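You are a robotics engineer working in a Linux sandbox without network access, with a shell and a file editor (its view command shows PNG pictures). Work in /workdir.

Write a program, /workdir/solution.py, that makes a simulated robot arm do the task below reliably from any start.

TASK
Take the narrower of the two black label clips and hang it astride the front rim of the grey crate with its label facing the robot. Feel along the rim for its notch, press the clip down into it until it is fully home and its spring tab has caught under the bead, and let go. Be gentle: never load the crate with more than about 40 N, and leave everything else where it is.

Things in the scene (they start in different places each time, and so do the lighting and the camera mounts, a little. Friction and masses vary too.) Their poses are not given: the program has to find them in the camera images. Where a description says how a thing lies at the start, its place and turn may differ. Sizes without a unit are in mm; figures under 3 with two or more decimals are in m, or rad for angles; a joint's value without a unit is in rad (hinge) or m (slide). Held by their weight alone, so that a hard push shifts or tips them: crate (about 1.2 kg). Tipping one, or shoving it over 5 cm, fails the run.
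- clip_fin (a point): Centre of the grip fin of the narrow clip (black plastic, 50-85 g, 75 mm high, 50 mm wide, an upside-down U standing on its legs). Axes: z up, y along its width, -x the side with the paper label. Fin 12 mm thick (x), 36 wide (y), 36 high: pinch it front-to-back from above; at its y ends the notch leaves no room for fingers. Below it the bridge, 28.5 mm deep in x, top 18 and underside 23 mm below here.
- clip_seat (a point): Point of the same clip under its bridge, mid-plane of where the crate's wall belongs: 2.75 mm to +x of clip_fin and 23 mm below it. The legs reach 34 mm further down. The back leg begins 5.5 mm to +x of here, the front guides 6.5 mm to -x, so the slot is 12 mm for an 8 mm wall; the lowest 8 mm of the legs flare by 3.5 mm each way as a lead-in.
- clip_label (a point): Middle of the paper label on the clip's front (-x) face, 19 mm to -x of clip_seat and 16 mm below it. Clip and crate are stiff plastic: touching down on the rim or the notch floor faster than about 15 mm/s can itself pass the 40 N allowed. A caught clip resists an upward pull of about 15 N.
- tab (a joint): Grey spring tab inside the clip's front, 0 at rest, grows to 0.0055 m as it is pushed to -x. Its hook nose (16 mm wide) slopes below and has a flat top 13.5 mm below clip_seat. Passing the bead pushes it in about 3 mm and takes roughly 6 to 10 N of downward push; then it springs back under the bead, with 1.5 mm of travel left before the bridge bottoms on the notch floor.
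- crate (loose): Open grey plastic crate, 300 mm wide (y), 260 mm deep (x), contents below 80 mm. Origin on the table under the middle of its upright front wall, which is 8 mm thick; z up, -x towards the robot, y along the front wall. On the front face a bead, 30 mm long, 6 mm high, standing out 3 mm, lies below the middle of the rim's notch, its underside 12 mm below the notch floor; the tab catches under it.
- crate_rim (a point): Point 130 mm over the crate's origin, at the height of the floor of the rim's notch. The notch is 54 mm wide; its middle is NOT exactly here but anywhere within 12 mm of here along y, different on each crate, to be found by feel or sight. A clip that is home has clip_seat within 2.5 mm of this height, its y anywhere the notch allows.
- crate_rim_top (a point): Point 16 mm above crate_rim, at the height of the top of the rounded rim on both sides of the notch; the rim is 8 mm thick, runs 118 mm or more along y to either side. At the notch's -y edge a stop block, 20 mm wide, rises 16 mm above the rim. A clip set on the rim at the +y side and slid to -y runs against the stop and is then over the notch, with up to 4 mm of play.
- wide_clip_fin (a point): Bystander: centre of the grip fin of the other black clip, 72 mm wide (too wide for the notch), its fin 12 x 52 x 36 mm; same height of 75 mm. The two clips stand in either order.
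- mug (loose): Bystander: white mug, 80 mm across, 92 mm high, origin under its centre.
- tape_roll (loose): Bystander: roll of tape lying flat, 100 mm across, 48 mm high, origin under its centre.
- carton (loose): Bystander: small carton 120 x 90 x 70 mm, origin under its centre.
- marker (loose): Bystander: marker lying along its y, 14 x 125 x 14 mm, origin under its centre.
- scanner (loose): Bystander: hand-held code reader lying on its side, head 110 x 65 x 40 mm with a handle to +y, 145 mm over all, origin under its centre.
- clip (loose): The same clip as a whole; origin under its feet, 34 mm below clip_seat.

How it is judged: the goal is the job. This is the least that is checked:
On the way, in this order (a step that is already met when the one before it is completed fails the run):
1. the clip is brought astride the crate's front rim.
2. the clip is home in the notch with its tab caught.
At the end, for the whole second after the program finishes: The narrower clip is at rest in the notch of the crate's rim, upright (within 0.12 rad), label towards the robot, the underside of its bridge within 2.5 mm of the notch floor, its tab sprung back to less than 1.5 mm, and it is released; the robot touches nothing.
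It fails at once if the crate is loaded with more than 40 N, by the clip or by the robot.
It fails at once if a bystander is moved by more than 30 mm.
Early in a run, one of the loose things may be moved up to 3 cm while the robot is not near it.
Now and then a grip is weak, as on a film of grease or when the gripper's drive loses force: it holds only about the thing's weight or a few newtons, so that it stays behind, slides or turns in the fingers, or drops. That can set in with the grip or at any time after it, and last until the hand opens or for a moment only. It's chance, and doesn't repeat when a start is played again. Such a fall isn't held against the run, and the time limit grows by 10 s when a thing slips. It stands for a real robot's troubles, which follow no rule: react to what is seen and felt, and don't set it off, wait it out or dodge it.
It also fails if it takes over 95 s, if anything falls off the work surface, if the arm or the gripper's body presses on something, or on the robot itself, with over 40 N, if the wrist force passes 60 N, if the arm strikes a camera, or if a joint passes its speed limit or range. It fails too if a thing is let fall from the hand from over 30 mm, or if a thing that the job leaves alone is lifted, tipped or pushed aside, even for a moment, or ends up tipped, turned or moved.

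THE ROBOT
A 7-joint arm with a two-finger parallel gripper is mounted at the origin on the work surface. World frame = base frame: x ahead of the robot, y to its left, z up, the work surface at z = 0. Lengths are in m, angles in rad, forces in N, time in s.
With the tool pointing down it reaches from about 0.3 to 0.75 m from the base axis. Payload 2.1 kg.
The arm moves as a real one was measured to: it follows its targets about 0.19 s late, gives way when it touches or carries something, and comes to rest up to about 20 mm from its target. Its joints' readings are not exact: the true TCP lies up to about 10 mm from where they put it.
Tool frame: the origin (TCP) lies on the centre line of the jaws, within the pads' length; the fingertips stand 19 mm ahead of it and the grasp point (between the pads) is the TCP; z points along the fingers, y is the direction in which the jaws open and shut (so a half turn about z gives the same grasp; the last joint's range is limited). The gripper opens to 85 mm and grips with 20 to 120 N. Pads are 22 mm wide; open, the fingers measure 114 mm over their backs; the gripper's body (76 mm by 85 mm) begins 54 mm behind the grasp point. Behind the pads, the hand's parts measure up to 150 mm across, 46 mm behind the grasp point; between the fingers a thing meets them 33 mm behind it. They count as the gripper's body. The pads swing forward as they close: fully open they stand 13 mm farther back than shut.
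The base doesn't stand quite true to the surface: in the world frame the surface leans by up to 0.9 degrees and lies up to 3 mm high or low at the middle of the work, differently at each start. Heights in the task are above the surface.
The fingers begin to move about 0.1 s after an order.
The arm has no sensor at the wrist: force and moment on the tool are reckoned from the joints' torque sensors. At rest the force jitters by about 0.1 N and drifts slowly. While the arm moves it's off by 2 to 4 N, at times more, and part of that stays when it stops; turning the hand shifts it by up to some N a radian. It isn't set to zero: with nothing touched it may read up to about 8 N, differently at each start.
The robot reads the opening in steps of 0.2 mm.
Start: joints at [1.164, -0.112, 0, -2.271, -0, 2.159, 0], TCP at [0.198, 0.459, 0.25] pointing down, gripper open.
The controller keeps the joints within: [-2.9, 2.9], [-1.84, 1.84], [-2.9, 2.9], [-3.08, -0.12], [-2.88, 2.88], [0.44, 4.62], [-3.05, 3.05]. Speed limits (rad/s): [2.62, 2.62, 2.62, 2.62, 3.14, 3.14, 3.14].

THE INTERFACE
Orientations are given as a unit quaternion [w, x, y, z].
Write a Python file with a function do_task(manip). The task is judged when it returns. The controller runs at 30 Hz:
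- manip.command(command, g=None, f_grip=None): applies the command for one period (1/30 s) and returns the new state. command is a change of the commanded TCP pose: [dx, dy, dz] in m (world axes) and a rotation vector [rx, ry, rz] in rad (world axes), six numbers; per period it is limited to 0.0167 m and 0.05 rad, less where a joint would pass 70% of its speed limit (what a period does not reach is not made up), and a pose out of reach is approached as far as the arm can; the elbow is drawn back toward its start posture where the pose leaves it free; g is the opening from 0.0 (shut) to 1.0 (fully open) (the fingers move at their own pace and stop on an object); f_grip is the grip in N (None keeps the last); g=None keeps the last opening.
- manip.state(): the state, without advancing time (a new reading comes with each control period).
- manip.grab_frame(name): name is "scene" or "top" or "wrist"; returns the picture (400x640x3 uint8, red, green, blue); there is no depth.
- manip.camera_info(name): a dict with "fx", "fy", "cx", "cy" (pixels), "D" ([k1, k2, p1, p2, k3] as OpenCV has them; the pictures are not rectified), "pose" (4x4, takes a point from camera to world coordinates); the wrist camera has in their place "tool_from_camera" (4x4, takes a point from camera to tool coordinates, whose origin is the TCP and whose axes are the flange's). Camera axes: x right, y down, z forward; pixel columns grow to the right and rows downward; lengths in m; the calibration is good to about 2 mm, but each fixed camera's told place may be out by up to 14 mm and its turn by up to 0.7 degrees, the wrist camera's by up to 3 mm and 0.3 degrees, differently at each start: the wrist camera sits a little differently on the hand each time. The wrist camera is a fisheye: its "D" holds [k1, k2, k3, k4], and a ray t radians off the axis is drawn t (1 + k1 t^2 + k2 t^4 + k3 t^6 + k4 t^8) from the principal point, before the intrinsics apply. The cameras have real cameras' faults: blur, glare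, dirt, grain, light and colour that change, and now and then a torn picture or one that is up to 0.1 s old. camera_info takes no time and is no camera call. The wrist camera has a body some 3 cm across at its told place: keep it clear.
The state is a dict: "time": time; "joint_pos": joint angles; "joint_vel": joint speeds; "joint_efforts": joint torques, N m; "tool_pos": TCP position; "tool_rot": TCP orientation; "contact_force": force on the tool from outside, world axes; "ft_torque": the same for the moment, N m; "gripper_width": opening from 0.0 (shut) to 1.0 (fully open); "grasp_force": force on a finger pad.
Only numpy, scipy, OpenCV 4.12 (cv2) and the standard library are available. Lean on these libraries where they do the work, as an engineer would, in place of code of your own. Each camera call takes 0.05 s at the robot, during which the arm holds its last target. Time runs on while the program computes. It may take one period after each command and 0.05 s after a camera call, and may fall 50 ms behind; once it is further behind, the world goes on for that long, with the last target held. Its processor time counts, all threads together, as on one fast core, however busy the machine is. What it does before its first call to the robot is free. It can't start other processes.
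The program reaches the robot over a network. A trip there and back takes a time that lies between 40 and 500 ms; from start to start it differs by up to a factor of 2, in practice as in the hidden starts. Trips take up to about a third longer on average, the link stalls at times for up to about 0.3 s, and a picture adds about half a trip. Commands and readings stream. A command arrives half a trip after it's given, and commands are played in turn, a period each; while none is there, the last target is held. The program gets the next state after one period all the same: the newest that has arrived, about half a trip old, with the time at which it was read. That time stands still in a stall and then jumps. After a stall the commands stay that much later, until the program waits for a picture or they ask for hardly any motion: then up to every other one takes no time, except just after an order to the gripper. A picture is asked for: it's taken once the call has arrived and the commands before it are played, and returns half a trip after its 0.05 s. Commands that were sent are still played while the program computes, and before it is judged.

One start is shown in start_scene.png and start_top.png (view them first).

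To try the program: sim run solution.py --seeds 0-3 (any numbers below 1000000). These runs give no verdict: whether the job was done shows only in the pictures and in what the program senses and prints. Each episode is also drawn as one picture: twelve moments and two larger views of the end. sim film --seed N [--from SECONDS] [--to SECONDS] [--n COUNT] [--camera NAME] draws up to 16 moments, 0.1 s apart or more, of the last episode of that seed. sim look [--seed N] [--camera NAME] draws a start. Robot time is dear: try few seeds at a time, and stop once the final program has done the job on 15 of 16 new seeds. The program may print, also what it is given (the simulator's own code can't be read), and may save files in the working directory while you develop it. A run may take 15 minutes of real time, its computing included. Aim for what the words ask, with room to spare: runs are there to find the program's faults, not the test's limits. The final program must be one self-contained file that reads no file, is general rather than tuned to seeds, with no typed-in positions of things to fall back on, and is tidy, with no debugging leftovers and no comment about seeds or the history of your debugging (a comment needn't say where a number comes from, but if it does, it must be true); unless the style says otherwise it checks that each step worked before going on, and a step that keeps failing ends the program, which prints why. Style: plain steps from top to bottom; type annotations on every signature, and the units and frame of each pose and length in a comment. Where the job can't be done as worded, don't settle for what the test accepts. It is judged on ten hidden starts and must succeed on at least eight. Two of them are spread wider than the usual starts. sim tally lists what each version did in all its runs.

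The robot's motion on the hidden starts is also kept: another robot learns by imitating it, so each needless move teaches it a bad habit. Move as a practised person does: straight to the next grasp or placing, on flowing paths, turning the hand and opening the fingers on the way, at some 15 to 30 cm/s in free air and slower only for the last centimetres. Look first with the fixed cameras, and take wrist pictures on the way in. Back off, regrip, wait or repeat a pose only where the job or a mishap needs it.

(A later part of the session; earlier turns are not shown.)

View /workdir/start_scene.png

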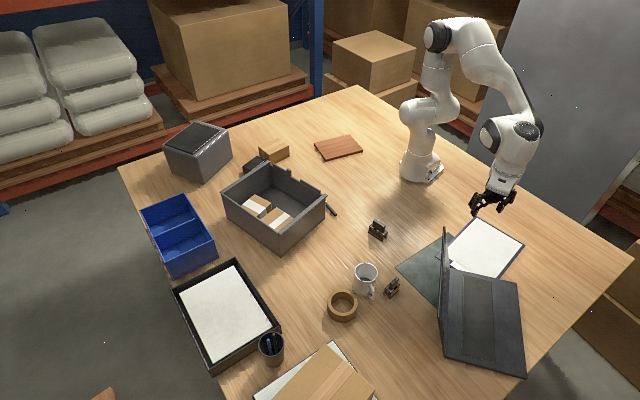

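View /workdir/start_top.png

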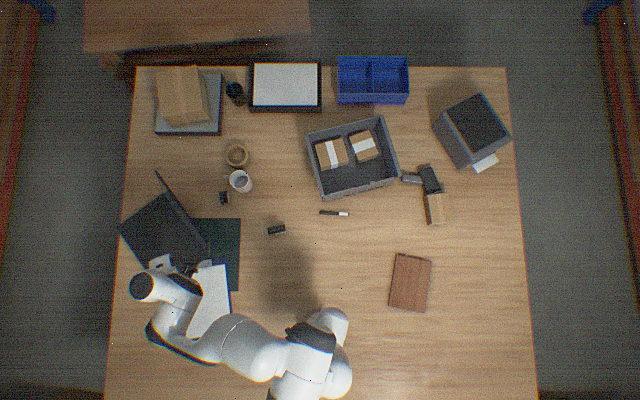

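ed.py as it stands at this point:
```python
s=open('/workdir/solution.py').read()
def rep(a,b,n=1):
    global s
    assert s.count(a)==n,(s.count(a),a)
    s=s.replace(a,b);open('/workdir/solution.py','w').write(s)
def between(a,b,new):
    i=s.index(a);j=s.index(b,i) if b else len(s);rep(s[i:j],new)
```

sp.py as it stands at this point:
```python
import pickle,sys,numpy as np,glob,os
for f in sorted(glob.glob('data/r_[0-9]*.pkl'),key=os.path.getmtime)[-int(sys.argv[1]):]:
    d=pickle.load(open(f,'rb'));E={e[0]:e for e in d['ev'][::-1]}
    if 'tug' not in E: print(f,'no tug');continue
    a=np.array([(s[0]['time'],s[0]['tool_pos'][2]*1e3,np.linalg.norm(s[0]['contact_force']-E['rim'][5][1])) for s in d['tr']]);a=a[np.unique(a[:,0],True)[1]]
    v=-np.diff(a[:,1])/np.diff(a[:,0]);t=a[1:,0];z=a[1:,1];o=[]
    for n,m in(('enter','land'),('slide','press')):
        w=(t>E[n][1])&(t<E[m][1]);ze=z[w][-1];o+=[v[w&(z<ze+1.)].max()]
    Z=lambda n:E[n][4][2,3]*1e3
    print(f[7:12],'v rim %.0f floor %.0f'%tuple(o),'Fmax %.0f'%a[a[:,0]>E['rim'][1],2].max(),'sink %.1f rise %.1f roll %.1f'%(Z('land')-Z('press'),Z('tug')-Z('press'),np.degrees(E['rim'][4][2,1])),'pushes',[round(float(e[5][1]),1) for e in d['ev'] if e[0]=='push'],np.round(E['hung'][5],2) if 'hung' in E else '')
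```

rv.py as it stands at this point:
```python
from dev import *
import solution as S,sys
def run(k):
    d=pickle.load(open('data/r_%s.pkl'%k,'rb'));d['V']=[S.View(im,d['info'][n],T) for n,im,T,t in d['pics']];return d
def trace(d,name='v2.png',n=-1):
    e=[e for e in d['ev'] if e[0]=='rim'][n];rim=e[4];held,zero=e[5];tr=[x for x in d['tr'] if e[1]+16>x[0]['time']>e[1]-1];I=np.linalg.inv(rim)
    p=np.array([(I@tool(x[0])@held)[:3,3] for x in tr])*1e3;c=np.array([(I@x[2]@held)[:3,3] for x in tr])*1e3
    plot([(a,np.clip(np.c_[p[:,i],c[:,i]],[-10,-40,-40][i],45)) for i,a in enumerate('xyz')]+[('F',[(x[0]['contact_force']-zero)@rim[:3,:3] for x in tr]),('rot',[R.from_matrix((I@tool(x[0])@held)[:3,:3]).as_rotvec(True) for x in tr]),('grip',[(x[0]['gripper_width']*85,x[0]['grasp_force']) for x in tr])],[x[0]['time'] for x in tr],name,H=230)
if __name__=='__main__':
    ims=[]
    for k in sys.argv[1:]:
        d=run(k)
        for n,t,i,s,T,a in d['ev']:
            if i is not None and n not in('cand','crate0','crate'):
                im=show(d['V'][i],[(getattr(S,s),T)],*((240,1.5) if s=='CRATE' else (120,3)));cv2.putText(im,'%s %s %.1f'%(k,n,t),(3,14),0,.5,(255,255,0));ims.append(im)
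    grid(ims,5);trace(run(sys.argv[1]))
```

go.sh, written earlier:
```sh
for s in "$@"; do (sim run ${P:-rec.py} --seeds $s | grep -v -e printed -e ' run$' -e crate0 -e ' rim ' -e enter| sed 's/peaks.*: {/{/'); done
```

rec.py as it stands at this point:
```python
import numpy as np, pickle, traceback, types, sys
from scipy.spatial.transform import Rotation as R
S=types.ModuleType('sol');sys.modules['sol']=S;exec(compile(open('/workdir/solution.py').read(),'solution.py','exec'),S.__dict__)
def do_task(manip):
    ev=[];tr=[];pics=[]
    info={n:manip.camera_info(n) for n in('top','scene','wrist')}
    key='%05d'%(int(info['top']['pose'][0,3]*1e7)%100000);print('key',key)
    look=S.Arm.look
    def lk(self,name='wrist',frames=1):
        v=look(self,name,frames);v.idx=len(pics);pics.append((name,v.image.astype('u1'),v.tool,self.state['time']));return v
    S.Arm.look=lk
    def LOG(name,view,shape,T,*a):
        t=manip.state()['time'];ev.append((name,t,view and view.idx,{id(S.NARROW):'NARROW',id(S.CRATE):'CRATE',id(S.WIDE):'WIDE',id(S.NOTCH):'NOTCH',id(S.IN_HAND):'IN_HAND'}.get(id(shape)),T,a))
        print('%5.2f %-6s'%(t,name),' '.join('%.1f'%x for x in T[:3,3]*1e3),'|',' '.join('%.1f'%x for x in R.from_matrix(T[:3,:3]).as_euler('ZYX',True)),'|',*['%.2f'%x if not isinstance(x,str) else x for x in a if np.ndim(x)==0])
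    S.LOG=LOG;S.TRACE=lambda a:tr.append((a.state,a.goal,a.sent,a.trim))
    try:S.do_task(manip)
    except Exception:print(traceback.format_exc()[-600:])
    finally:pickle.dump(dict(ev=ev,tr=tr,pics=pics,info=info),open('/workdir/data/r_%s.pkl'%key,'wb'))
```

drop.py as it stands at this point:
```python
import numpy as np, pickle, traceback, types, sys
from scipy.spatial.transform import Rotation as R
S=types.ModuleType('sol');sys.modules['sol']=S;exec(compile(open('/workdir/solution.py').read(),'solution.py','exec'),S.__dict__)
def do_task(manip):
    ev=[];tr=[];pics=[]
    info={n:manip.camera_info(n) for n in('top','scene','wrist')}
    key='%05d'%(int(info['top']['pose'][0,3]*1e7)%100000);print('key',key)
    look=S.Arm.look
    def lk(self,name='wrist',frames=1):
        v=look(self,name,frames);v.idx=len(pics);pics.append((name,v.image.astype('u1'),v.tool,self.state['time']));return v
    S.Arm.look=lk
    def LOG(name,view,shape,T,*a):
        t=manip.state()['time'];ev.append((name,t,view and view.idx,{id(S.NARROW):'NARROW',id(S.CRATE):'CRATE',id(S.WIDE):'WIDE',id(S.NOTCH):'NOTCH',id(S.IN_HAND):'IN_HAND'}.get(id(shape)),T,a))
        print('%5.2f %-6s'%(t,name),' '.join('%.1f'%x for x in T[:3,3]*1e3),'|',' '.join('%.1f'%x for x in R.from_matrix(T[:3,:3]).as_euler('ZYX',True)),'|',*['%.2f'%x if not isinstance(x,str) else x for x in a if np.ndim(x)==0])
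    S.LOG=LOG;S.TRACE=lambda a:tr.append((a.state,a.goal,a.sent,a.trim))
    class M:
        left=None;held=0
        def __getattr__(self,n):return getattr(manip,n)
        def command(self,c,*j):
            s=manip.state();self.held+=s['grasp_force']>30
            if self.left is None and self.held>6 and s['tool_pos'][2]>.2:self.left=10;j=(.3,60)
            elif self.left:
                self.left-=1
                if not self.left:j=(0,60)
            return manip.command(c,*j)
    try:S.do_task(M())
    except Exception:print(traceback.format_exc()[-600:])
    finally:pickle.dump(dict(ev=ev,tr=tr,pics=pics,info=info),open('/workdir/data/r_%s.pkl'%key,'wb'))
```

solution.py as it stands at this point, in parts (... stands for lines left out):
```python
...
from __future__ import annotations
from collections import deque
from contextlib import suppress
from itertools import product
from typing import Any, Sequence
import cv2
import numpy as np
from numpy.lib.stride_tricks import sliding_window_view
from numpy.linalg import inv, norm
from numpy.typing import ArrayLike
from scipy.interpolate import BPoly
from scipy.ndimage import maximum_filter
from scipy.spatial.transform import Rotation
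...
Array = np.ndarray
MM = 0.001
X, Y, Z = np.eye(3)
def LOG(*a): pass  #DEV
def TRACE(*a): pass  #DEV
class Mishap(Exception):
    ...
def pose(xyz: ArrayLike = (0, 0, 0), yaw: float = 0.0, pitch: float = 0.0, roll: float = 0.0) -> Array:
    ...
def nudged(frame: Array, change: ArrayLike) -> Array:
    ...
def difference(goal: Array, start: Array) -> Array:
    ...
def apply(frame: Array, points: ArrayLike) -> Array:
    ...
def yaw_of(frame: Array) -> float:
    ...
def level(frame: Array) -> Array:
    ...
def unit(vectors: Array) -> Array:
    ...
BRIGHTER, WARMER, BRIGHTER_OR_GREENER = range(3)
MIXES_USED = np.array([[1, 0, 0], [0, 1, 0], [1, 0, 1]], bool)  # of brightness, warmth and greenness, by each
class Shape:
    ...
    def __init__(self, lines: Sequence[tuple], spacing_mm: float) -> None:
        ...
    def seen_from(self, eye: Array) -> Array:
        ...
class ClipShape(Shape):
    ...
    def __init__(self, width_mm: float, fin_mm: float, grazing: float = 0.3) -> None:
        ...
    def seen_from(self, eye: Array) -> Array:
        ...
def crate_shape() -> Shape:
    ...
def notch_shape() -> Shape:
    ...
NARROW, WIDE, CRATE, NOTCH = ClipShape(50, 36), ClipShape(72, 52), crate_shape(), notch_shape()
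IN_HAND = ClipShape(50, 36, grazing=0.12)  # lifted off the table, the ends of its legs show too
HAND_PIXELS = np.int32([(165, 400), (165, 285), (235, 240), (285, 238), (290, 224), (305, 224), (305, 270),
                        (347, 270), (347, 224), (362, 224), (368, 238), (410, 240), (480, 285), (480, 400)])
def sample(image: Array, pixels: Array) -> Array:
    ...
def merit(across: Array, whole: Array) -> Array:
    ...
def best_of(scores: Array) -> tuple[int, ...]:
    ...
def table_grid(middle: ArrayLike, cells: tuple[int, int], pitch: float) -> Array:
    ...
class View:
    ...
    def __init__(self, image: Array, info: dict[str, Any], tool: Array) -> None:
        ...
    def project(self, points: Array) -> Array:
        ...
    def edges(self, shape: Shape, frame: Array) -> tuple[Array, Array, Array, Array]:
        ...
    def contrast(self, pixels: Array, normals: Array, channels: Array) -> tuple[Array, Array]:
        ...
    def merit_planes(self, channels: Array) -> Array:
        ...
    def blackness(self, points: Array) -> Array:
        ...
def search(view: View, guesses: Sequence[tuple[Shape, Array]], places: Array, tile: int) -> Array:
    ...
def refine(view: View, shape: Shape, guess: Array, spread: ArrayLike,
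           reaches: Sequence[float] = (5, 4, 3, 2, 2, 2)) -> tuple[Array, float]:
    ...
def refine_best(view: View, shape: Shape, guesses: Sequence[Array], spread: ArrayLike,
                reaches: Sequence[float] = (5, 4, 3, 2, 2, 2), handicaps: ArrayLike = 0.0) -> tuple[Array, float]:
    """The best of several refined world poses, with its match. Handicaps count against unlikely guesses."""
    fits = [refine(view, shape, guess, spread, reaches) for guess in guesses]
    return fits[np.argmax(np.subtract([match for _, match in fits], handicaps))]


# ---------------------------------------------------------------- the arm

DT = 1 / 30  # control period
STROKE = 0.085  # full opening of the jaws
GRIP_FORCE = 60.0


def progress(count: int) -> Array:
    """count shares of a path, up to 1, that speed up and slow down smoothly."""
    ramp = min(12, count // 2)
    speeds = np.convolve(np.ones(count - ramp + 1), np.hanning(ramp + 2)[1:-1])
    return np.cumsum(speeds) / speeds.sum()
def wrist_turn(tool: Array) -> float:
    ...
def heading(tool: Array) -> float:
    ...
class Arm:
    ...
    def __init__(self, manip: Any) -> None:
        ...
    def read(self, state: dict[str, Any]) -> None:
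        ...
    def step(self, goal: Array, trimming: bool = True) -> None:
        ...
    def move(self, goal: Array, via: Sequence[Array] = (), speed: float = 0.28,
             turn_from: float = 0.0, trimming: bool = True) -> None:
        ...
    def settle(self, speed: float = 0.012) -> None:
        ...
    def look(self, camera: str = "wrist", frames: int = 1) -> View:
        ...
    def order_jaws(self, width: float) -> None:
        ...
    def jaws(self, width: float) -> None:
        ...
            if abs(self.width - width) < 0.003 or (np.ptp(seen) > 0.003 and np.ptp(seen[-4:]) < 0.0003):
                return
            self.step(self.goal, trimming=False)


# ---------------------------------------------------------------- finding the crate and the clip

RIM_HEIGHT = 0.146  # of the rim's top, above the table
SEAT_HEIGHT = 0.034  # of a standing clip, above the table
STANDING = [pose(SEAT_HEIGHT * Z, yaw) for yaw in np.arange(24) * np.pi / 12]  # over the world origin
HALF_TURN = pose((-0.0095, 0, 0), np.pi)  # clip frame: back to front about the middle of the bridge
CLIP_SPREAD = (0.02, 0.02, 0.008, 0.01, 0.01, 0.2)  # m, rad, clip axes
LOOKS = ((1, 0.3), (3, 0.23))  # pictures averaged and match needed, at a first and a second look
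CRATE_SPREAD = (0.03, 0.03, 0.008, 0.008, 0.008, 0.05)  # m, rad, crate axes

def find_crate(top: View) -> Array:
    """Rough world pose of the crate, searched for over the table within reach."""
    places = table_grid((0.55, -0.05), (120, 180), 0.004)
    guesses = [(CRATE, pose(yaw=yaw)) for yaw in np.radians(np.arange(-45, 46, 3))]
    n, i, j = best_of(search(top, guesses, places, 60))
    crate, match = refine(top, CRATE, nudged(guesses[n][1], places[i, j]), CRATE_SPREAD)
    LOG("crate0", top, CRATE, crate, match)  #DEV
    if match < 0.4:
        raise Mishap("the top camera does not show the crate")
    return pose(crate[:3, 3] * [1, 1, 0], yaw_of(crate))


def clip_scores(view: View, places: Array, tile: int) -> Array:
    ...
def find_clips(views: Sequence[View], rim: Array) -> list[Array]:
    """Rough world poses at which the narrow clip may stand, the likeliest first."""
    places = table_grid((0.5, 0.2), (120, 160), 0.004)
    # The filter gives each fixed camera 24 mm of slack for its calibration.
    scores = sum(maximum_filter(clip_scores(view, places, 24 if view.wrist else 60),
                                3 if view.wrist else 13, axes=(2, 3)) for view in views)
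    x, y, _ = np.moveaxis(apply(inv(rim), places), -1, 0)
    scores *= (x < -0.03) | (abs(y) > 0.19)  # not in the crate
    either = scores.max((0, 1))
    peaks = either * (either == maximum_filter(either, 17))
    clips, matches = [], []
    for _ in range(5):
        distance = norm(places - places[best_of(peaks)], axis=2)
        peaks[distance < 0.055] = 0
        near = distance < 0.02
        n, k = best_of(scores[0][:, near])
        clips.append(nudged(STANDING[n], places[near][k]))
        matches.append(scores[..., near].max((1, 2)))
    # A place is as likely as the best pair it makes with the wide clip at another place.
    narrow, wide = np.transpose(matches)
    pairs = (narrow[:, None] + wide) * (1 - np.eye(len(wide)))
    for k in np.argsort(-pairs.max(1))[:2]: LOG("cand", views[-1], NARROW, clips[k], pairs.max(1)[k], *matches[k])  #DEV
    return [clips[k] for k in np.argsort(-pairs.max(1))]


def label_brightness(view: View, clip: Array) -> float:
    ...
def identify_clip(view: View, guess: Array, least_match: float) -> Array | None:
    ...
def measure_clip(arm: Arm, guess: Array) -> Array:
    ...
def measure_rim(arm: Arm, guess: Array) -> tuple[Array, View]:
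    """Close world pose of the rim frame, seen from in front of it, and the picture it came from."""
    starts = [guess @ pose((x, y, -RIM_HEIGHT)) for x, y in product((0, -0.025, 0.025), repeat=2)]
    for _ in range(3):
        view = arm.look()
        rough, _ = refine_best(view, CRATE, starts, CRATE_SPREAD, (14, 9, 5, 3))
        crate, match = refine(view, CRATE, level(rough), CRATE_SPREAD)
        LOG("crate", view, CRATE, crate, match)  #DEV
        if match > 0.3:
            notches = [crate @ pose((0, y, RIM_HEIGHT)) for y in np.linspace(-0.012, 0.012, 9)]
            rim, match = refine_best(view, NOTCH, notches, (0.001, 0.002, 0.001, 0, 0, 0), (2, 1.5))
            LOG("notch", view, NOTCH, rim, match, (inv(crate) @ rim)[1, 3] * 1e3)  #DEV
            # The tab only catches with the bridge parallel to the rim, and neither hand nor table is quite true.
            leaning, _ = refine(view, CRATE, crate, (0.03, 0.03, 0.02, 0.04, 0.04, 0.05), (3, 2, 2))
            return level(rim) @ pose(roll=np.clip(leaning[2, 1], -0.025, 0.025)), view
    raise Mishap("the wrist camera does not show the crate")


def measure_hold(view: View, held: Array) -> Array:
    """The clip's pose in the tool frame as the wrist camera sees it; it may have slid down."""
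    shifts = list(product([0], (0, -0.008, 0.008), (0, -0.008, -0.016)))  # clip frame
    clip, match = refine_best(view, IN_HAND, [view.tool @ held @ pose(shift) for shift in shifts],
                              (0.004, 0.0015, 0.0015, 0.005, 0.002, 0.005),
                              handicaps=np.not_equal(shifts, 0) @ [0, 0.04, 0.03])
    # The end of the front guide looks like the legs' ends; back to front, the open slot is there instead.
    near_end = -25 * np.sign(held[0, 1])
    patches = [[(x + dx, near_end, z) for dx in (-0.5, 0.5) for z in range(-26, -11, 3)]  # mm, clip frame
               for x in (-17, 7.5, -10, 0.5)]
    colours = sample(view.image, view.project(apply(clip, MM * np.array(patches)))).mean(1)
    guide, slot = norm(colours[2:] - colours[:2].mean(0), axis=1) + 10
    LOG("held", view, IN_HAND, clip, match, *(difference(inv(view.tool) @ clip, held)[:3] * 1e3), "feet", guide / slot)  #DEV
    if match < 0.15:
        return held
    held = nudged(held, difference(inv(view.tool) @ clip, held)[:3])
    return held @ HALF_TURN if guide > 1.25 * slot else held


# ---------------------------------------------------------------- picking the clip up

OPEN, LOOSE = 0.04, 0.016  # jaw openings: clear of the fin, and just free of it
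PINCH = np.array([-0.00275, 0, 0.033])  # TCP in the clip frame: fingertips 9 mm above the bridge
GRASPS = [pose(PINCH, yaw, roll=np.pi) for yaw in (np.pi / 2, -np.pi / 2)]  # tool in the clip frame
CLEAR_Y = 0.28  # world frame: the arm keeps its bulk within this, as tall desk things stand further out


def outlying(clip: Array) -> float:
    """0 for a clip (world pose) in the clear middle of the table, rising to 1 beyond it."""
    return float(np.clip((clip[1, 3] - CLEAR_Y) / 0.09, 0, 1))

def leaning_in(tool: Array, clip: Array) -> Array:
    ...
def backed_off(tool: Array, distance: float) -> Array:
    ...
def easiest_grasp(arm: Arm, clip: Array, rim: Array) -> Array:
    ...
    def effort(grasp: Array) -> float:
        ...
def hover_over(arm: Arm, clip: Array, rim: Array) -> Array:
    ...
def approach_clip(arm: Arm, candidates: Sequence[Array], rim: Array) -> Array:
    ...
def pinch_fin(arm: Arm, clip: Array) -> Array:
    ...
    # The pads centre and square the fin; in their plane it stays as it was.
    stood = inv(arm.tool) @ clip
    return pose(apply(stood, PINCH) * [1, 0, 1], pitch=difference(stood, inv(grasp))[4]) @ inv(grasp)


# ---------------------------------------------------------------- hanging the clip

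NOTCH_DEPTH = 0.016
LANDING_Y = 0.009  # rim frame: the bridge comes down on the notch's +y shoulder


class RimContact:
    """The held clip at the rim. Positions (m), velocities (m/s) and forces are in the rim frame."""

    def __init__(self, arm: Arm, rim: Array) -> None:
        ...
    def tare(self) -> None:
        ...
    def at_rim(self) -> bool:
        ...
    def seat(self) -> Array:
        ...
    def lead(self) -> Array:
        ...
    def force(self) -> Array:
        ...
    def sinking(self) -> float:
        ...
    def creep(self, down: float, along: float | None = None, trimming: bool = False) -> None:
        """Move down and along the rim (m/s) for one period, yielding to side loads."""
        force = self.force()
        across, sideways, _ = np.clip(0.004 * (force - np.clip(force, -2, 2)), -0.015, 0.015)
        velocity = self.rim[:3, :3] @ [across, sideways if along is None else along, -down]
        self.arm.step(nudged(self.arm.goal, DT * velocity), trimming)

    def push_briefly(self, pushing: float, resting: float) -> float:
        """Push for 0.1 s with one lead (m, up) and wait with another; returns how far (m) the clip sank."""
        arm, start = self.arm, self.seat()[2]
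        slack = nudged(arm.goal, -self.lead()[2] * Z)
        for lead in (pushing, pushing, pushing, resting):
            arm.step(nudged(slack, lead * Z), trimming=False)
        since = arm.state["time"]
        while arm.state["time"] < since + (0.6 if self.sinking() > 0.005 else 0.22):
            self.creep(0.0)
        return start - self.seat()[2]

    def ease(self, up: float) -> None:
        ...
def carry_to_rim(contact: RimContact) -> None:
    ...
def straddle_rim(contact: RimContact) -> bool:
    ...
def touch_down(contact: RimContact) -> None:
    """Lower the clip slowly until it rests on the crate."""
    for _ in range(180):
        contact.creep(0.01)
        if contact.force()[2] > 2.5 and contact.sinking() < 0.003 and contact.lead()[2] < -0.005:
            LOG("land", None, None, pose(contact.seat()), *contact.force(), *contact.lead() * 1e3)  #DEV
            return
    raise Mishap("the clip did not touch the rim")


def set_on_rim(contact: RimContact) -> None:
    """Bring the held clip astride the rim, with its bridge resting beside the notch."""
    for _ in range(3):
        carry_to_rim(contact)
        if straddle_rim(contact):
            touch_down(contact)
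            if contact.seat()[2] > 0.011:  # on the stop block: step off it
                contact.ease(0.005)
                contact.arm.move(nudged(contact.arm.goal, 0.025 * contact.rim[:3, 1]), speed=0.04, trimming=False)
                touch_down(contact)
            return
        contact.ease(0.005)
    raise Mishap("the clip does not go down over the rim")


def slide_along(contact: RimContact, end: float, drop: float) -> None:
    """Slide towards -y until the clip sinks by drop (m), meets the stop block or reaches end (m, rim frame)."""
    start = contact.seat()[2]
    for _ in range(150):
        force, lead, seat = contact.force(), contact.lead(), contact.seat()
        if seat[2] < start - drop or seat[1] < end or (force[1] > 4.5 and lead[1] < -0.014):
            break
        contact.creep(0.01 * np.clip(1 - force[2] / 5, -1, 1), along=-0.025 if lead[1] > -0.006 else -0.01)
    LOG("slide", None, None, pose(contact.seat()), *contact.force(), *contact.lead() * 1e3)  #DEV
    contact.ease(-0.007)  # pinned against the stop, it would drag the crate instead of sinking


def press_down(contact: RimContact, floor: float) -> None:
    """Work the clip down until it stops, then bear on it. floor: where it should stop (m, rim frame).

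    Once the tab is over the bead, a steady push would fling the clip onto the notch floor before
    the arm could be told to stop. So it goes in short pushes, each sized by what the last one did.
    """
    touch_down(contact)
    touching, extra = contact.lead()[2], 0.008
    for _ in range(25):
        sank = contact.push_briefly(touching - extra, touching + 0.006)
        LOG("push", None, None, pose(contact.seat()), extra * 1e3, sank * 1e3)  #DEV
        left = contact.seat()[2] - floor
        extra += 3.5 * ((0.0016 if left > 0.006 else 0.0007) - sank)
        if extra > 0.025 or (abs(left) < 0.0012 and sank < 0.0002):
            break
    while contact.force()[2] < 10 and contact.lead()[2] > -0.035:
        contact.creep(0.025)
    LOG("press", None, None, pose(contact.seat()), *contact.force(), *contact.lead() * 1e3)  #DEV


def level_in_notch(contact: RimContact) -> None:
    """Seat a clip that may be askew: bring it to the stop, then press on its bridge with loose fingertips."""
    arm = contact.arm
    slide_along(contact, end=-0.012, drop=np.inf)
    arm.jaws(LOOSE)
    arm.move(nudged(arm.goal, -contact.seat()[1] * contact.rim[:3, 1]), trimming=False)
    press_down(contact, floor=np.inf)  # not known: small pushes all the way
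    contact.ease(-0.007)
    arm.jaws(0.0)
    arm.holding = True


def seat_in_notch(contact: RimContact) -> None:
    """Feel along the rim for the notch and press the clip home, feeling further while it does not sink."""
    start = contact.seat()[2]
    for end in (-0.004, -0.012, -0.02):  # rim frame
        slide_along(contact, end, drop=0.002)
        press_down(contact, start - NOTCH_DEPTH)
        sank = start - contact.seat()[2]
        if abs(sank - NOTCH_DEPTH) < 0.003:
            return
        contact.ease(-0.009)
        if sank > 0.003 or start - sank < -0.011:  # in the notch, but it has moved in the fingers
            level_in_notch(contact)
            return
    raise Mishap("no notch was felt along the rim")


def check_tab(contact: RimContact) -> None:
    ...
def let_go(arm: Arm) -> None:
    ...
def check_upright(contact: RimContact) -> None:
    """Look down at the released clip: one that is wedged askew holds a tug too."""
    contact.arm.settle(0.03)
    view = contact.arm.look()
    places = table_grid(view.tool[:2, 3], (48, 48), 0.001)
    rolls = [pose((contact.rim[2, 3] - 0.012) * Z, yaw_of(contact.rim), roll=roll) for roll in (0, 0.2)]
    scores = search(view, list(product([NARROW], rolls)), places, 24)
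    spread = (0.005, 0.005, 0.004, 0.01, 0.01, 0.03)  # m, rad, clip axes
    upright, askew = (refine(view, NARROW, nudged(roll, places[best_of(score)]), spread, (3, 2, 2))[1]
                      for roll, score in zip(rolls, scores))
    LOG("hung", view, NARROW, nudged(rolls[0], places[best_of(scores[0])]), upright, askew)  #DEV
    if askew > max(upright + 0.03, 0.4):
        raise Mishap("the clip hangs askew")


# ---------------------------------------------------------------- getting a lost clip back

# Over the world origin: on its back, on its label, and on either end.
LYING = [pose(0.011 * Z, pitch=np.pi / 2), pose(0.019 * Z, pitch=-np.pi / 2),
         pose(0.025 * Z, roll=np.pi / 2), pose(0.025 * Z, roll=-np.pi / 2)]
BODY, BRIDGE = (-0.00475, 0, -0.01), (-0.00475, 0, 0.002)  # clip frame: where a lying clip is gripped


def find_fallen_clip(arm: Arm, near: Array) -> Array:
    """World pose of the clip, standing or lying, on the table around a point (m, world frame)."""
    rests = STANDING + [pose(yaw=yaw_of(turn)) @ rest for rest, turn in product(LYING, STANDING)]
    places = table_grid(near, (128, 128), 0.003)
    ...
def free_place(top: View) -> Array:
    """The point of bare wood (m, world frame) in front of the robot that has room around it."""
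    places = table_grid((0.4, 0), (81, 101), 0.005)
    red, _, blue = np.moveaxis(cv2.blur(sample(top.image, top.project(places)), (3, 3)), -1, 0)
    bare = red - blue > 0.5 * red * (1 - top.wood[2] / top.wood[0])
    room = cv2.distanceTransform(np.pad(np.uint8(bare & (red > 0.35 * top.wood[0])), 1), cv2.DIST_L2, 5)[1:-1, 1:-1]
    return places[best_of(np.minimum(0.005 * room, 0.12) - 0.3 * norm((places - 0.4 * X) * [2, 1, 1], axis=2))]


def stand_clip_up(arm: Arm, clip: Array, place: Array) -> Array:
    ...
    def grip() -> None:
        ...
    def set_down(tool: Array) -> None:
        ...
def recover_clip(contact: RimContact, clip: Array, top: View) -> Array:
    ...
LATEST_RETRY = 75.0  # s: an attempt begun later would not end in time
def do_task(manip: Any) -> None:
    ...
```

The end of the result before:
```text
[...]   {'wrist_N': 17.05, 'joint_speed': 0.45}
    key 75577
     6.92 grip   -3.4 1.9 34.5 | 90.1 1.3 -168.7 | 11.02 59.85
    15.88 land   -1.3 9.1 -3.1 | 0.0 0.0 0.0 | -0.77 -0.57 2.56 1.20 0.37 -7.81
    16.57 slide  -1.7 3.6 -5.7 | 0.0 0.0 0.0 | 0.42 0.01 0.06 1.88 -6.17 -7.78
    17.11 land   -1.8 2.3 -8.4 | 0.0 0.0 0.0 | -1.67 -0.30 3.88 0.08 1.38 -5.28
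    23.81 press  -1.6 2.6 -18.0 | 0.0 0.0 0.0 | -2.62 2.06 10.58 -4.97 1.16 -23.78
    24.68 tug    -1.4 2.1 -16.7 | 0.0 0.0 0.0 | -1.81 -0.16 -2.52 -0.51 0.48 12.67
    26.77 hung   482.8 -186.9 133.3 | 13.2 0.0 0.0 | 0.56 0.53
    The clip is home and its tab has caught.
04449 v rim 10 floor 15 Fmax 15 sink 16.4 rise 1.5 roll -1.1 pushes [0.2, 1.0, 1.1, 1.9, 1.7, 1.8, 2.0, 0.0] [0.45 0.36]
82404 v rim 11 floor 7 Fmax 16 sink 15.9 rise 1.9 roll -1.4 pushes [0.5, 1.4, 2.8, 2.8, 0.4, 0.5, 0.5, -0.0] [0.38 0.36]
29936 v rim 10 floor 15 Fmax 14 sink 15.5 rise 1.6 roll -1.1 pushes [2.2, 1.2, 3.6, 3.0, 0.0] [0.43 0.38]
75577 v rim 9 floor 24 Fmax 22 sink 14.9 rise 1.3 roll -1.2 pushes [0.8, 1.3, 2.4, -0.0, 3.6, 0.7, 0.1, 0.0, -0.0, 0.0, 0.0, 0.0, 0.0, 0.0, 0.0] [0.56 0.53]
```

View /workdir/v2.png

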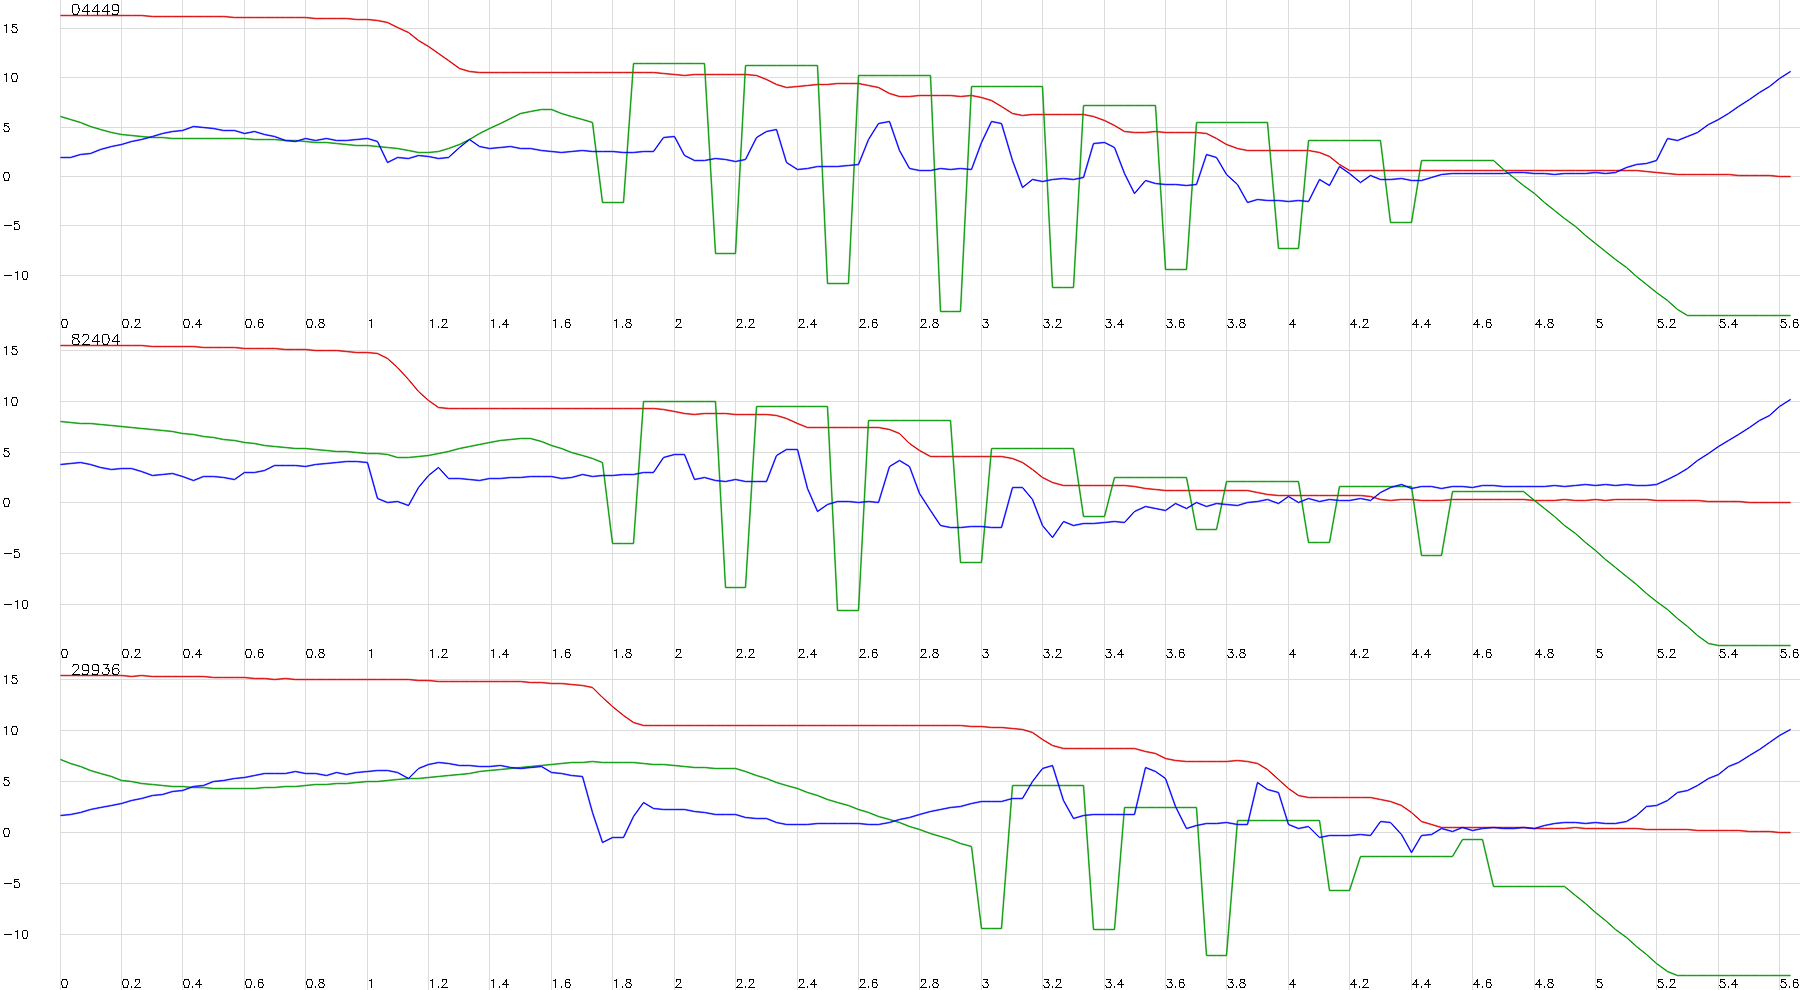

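```bash
cd /workdir && export OPENBLAS_NUM_THREADS=1 && python3 - <<'E'
from ed import *
between("    touching, extra = contact","    while contact.force()[2] < 10",'''    lead, idle = contact.lead()[2] - 0.008, 0
    for _ in range(25):
        sank = contact.push_briefly(lead)
        LOG("push", None, None, pose(contact.seat()), lead * 1e3, sank * 1e3)  #DEV
        left = contact.seat()[2] - floor
        wanted = 0.0014 if left > 0.0075 else 0.0008
        lead = np.clip(lead + 3.5 * (sank - wanted), lead - 0.003, -0.005)
        idle = idle + 1 if sank < 0.0002 else 0
        if lead < -0.034 or abs(left) < 0.001 * idle:  # the nearer the floor, the fewer idle pushes convince
            break
''')
between("    def push_briefly","        since = arm",'''    def push_briefly(self, lead: float) -> float:
        """Push for 0.1 s with a lead (m, up), then slacken and wait; returns how far (m) the clip sank."""
        arm, start = self.arm, self.seat()[2]
        slack = nudged(arm.goal, -self.lead()[2] * Z)
        for share in (1, 1, 1, 0.15):
            arm.step(nudged(slack, share * lead * Z), trimming=False)
''')
rep("lead = np.clip(lead + 3.5 * (sank - wanted), lead - 0.003, -0.005)","lead = min(lead + max(3.5 * (sank - wanted), -0.003), -0.005)")
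rep("upright + 0.03","upright + 0.04")
s=open('rec.py').read()
open('shoulder.py','w').write(s.replace("    try:S.do_task","""    def g(c):raise S.Mishap('injected on shoulder')
    S.seat_in_notch=g
    try:S.do_task"""))
open('rimslip.py','w').write(open('drop.py').read().replace("s['tool_pos'][2]>.2:self.left=10;j=(.3,60)","any(e[0]=='land' for e in ev):self.left=8;j=(.17,60)"))
E
f() { grep -v -e spot -e label -e notch -e held; }; P=shoulder.py bash go.sh 12 | f; P=rimslip.py bash go.sh 13-14 | f;  python3 sp.py 3; python3 rv.py 01404 79504 92490
```

View /workdir/v.png

```text
seed 12: ran (34.48 s, 1.53 s of it while the program computed)
  {'wrist_N': 17.52, 'joint_speed': 0.4}
    key 01404
     5.34 hover  456.3 230.4 33.3 | 113.9 0.2 0.0 | 0.66
     6.97 grip   -3.6 2.2 31.3 | -89.8 0.1 179.8 | 11.02 60.00
    15.62 land   0.6 9.2 -4.1 | 0.0 0.0 0.0 | -0.71 -0.12 2.60 -0.55 0.37 -7.45
    Attempt 1: injected on shoulder.
    17.89 hover  544.3 16.0 145.8 | -10.4 -0.3 0.1 | 0.39
    19.52 grip   -1.9 -1.6 34.8 | -89.8 -0.7 179.7 | 10.85 62.09
    20.32 land   -0.3 6.3 -8.8 | 0.0 0.0 0.0 | -0.44 0.15 2.52 -0.81 1.65 -9.47
    23.23 slide  0.6 -12.2 -15.5 | 0.0 0.0 0.0 | -1.91 4.49 4.63 -1.71 -13.35 -11.90
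    25.82 land   -0.6 -2.4 -29.7 | 0.0 0.0 0.0 | -1.67 -0.43 4.56 0.97 2.98 -7.88
    29.16 press  -0.3 -2.2 -30.1 | 0.0 0.0 0.0 | -1.46 0.08 10.43 -5.35 2.82 -23.72
    30.86 tug    1.1 -2.0 -27.7 | 0.0 0.0 0.0 | -0.81 0.47 -3.40 -0.28 -0.04 13.68
    33.16 hung   543.4 -0.0 142.5 | -10.0 0.0 0.0 | 0.54 0.41
    The clip is home and its tab has caught.
seed 13: ran (35.61 s, 1.41 s of it while the program computed)
  {'wrist_N': 18.39, 'joint_speed': 0.29}
    key 79504
     5.22 hover  525.9 99.4 34.9 | -7.7 -0.2 -0.1 | 0.79
     6.96 grip   -2.5 0.8 33.4 | 89.5 -0.1 -179.4 | 11.02 60.27
    14.82 land   -1.7 10.6 -2.4 | 0.0 0.0 0.0 | -0.19 -0.41 2.63 1.70 -0.74 -5.99
    15.18 slide  -0.4 8.6 -4.9 | 0.0 0.0 0.0 | 1.18 0.76 0.48 0.61 -5.98 -5.77
    15.88 land   -2.3 5.8 -7.2 | 0.0 0.0 0.0 | -0.30 -0.49 2.64 1.84 2.80 -7.45
    19.02 press  -1.9 4.8 -8.2 | 0.0 0.0 0.0 | -2.36 0.90 10.19 -4.42 3.64 -18.85
    22.25 slide  -3.3 -12.2 -14.4 | 0.0 0.0 0.0 | 1.50 3.85 5.06 1.28 -14.98 -7.48
    23.98 land   -0.3 -6.7 -18.0 | 0.0 0.0 0.0 | -1.95 -3.63 4.36 -3.00 8.42 -7.79
    30.42 press  -2.1 -4.7 -24.7 | 0.0 0.0 0.0 | -0.44 0.89 10.57 -2.04 2.27 -24.61
    32.25 tug    -1.3 -5.2 -22.2 | 0.0 0.0 0.0 | 0.37 -0.89 -3.12 -0.19 0.17 15.46
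    34.28 hung   566.9 -165.3 138.0 | 17.1 0.0 0.0 | 0.60 0.57
    The clip is home and its tab has caught.
seed 14: ran (38.88 s, 1.33 s of it while the program computed)
  {'wrist_N': 18.38, 'joint_speed': 0.53}
    key 92490
     5.81 hover  513.4 260.8 36.6 | -123.3 0.1 0.0 | 0.57
     7.41 grip   -1.5 -0.5 35.5 | -90.2 -0.3 -179.2 | 10.85 60.24
    16.73 land   1.0 10.1 1.5 | 0.0 0.0 0.0 | -0.18 -0.55 2.56 -0.96 -0.47 -9.60
    17.10 slide  1.1 8.5 -0.6 | 0.0 0.0 0.0 | 0.59 0.52 1.17 -0.98 -6.06 -9.61
    18.13 land   0.7 6.3 -2.0 | 0.0 0.0 0.0 | -0.27 1.31 2.63 0.32 2.24 -11.56
    20.77 press  0.6 6.0 -2.9 | 0.0 0.0 0.0 | -1.69 -0.54 10.08 -6.28 2.22 -24.23
    23.17 slide  0.2 -3.1 -3.2 | 0.0 0.0 0.0 | 1.19 4.51 4.64 -0.51 -14.25 -11.55
    25.77 land   -0.4 -0.5 -13.0 | 0.0 0.0 0.0 | -1.30 0.91 2.57 0.17 2.00 -12.58
    33.93 press  1.0 -0.0 -25.1 | 0.0 0.0 0.0 | -2.12 -1.26 10.78 -5.31 1.57 -25.41
    35.53 tug    0.9 -0.2 -22.8 | 0.0 0.0 0.0 | -0.13 -1.18 -3.87 0.30 0.07 12.15
    37.54 hung   497.8 -36.7 136.2 | 13.3 0.0 0.0 | 0.51 0.29
    The clip is home and its tab has caught.
01404 v rim 10 floor 28 Fmax 24 sink 26.0 rise 2.4 roll -1.4 pushes [0.0, -0.0, 0.0, 0.0, 0.1, 0.0, 0.0] [0.54 0.41]
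92490 v rim 10 floor 11 Fmax 23 sink 4.4 rise -19.9 roll -1.4 pushes [0.3, 0.0, 0.0, 0.0, 0.0, 3.4, 0.5, 0.3, 0.8, 1.1, 1.0, 1.4, 0.8, 0.7, 0.8, 0.8, 0.2, 0.0, -0.0, -0.0, 0.0, 0.0, 0.0, -0.0, -0.0] [0.51 0.29]
79504 v rim 14 floor 10 Fmax 22 sink 5.8 rise -14.1 roll -1.4 pushes [0.4, 0.1, 0.1, 0.1, 0.1, 0.0, 0.0, 1.1, 0.7, 0.7, 2.3, 1.6, 0.2, 0.0, -0.0, -0.0, 0.0, 0.0, 0.0, -0.0, -0.0, 0.0] [0.6  0.57]
```

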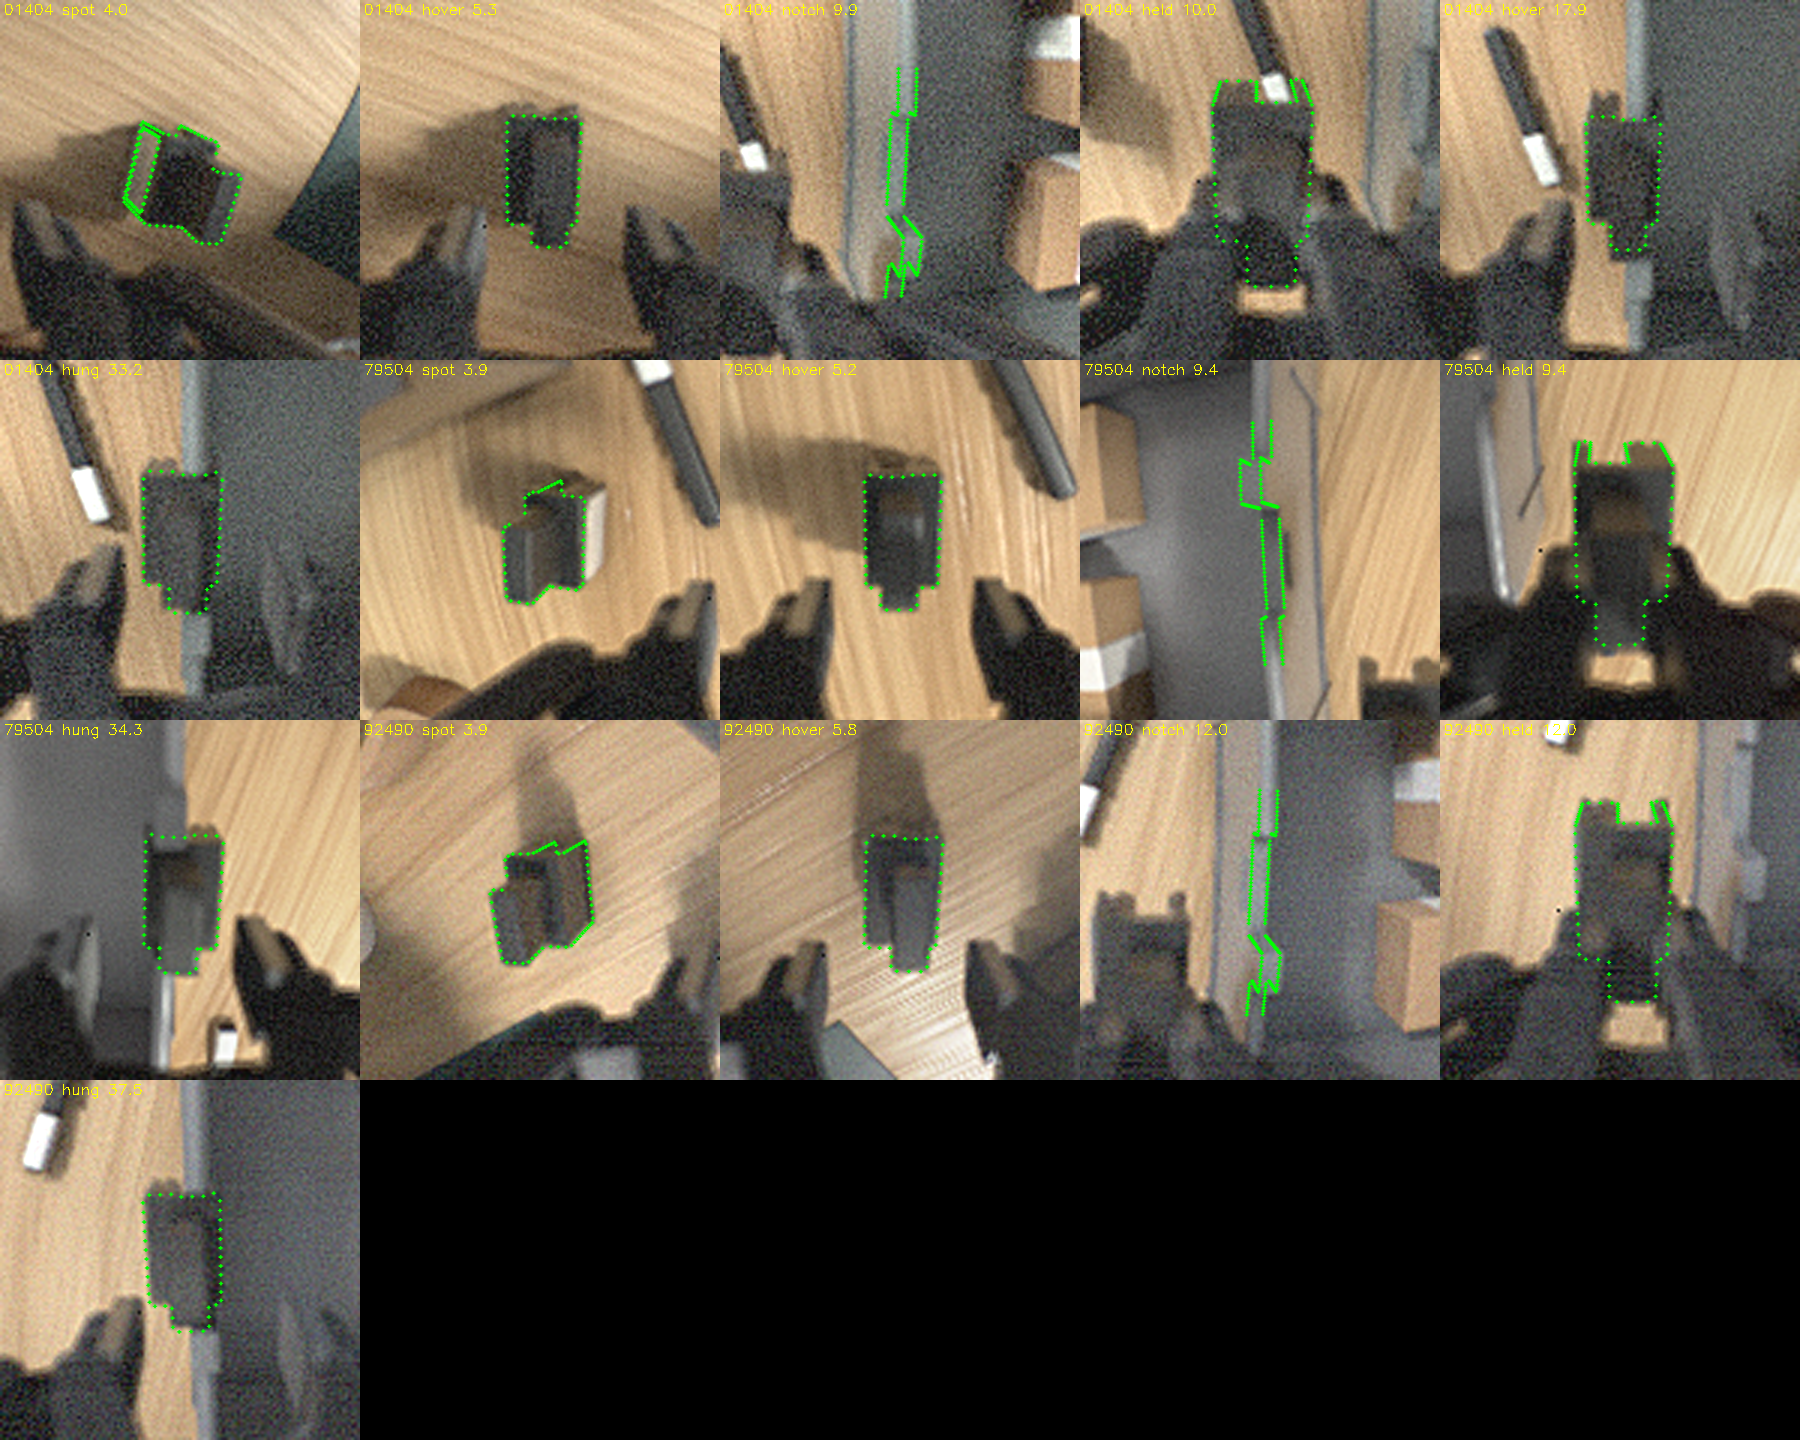

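```bash
cd /workdir && export OPENBLAS_NUM_THREADS=1 && python3 - <<'E'
from ed import *
rep("""    touch_down(contact)
    lead, idle = contact.lead()[2] - 0.008, 0
""","""    lead, idle = -0.015, 0
""")
rep("    press_down(contact, floor=np.inf)","    touch_down(contact)\n    press_down(contact, floor=np.inf)")
rep("""        if abs(sank - NOTCH_DEPTH)""","""        print(f"The hand went {sank / MM:.1f} mm down from the rim.")
        if abs(sank - NOTCH_DEPTH)""")
rep("""*contact.lead() * 1e3)  #DEV
            return
    LOG("tugfail\"""","""*contact.lead() * 1e3)  #DEV
            print(f"The clip holds a tug after rising {rise / MM:.1f} mm.")
            return
    LOG("tugfail\"""")
rep("rim, match = refine_best(view, NOTCH","rim, _ = refine_best(view, NOTCH")
rep("""    room = cv2.distanceTransform(np.pad(np.uint8(bare & (red > 0.35 * top.wood[0])), 1), cv2.DIST_L2, 5)[1:-1, 1:-1]
""","""    bare &= red > 0.35 * top.wood[0]
    room = cv2.distanceTransform(np.pad(np.uint8(bare), 1), cv2.DIST_L2, 5)[1:-1, 1:-1]
""")
rep("STROKE = 0.085  # full opening of the jaws\nGRIP_FORCE = 60.0\n","STROKE = 0.085  # m, full opening of the jaws\nGRIP_FORCE = 60.0  # N\n")
rep("# control period","# s, control period")
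rep("0.146  # of the rim's","0.146  # m, of the rim's");rep("0.034  # of a standing","0.034  # m, of a standing")
rep("# jaw openings: clear","# m, jaw openings: clear");rep("# TCP in the clip frame","# m, TCP in the clip frame")
rep("0.28  # world frame","0.28  # m, world frame");rep("NOTCH_DEPTH = 0.016\n","NOTCH_DEPTH = 0.016  # m, below the rim's top\n")
rep("0.009  # rim frame","0.009  # m, rim frame");rep("-0.02):  # rim frame","-0.02):  # m, rim frame");rep("-0.016)))  # clip frame","-0.016)))  # m, clip frame")
rep("0.002)  # clip frame: where","0.002)  # m, clip frame: where")
rep("(120, 180), 0.004)","(120, 180), 0.004)  # m, world frame");rep("(120, 160), 0.004)","(120, 160), 0.004)  # m, world frame: the part of the table searched")
E
mv solution.py dev_solution.py; sed -i 's#/workdir/solution.py#/workdir/dev_solution.py#g' ed.py rec.py drop.py stay.py rimslip.py shoulder.py
grep -v '#DEV' dev_solution.py > solution.py
cat > lint.py <<'E'
import ast,re
s=open('solution.py').read();t=ast.parse(s)
for f in ast.walk(t):
    if isinstance(f,ast.FunctionDef):
        if f.returns is None or any(a.annotation is None and a.arg!='self' for a in f.args.args):print('annot',f.name)
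        if len(re.findall(r'\b%s\b'%f.name,s))<2:print('unused fn',f.name)
        N=[n for n in ast.walk(f) if isinstance(n,ast.Name)];L={n.id for n in N if isinstance(n.ctx,ast.Load)}
        u=({n.id for n in N}|{a.arg for a in f.args.args})-L-{'_'}
        if u:print('unused',f.name,u)
L={n.id for n in ast.walk(t) if isinstance(n,ast.Name) and isinstance(n.ctx,ast.Load)}
for n in t.body:
    if isinstance(n,(ast.Import,ast.ImportFrom)):print(*[a.name for a in n.names if (a.asname or a.name) not in L],end='')
    if isinstance(n,ast.Assign):print(*[x.id for x in ast.walk(n.targets[0]) if isinstance(x,ast.Name) and x.id not in L],end='')
print('\nmaxlen',max(map(len,s.splitlines())),re.findall('LOG|TRACE|seed',s))
E
python3 lint.py; sim run solution.py --seeds 200-203
```

```text
annotations
maxlen 115 []
seed 200: ran (33.92 s, 1.41 s of it while the program computed)
  peaks (forces smoothed over 0.04 s; joint_speed as a share of its limit): {'wrist_N': 20.75, 'joint_speed': 0.46}
  printed:
    The hand went 3.4 mm down from the rim.
    The clip holds a tug after rising 1.9 mm.
    The clip is home and its tab has caught.
seed 201: ran (26.74 s, 1.37 s of it while the program computed)
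  peaks (forces smoothed over 0.04 s; joint_speed as a share of its limit): {'wrist_N': 13.98, 'joint_speed': 0.7}
  printed:
    The hand went 15.7 mm down from the rim.
    The clip holds a tug after rising 1.2 mm.
    The clip is home and its tab has caught.
seed 202: ran (26.75 s, 1.38 s of it while the program computed)
  peaks (forces smoothed over 0.04 s; joint_speed as a share of its limit): {'wrist_N': 15.29, 'joint_speed': 0.65}
  printed:
    The hand went 14.6 mm down from the rim.
    The clip holds a tug after rising 1.5 mm.
    The clip is home and its tab has caught.
seed 203: ran (27.47 s, 1.42 s of it while the program computed)
  peaks (forces smoothed over 0.04 s; joint_speed as a share of its limit): {'wrist_N': 16.75, 'joint_speed': 0.26}
  printed:
    The hand went 16.3 mm down from the rim.
    The clip holds a tug after rising 2.0 mm.
    The clip is home and its tab has caught.
seed 200 drawn, picture: /workdir/pics/film_85_200.png
seed 201 drawn, picture: /workdir/pics/film_85_201.png
seed 202 drawn, picture: /workdir/pics/film_85_202.png
seed 203 drawn, picture: /workdir/pics/film_85_203.png
4 run
```

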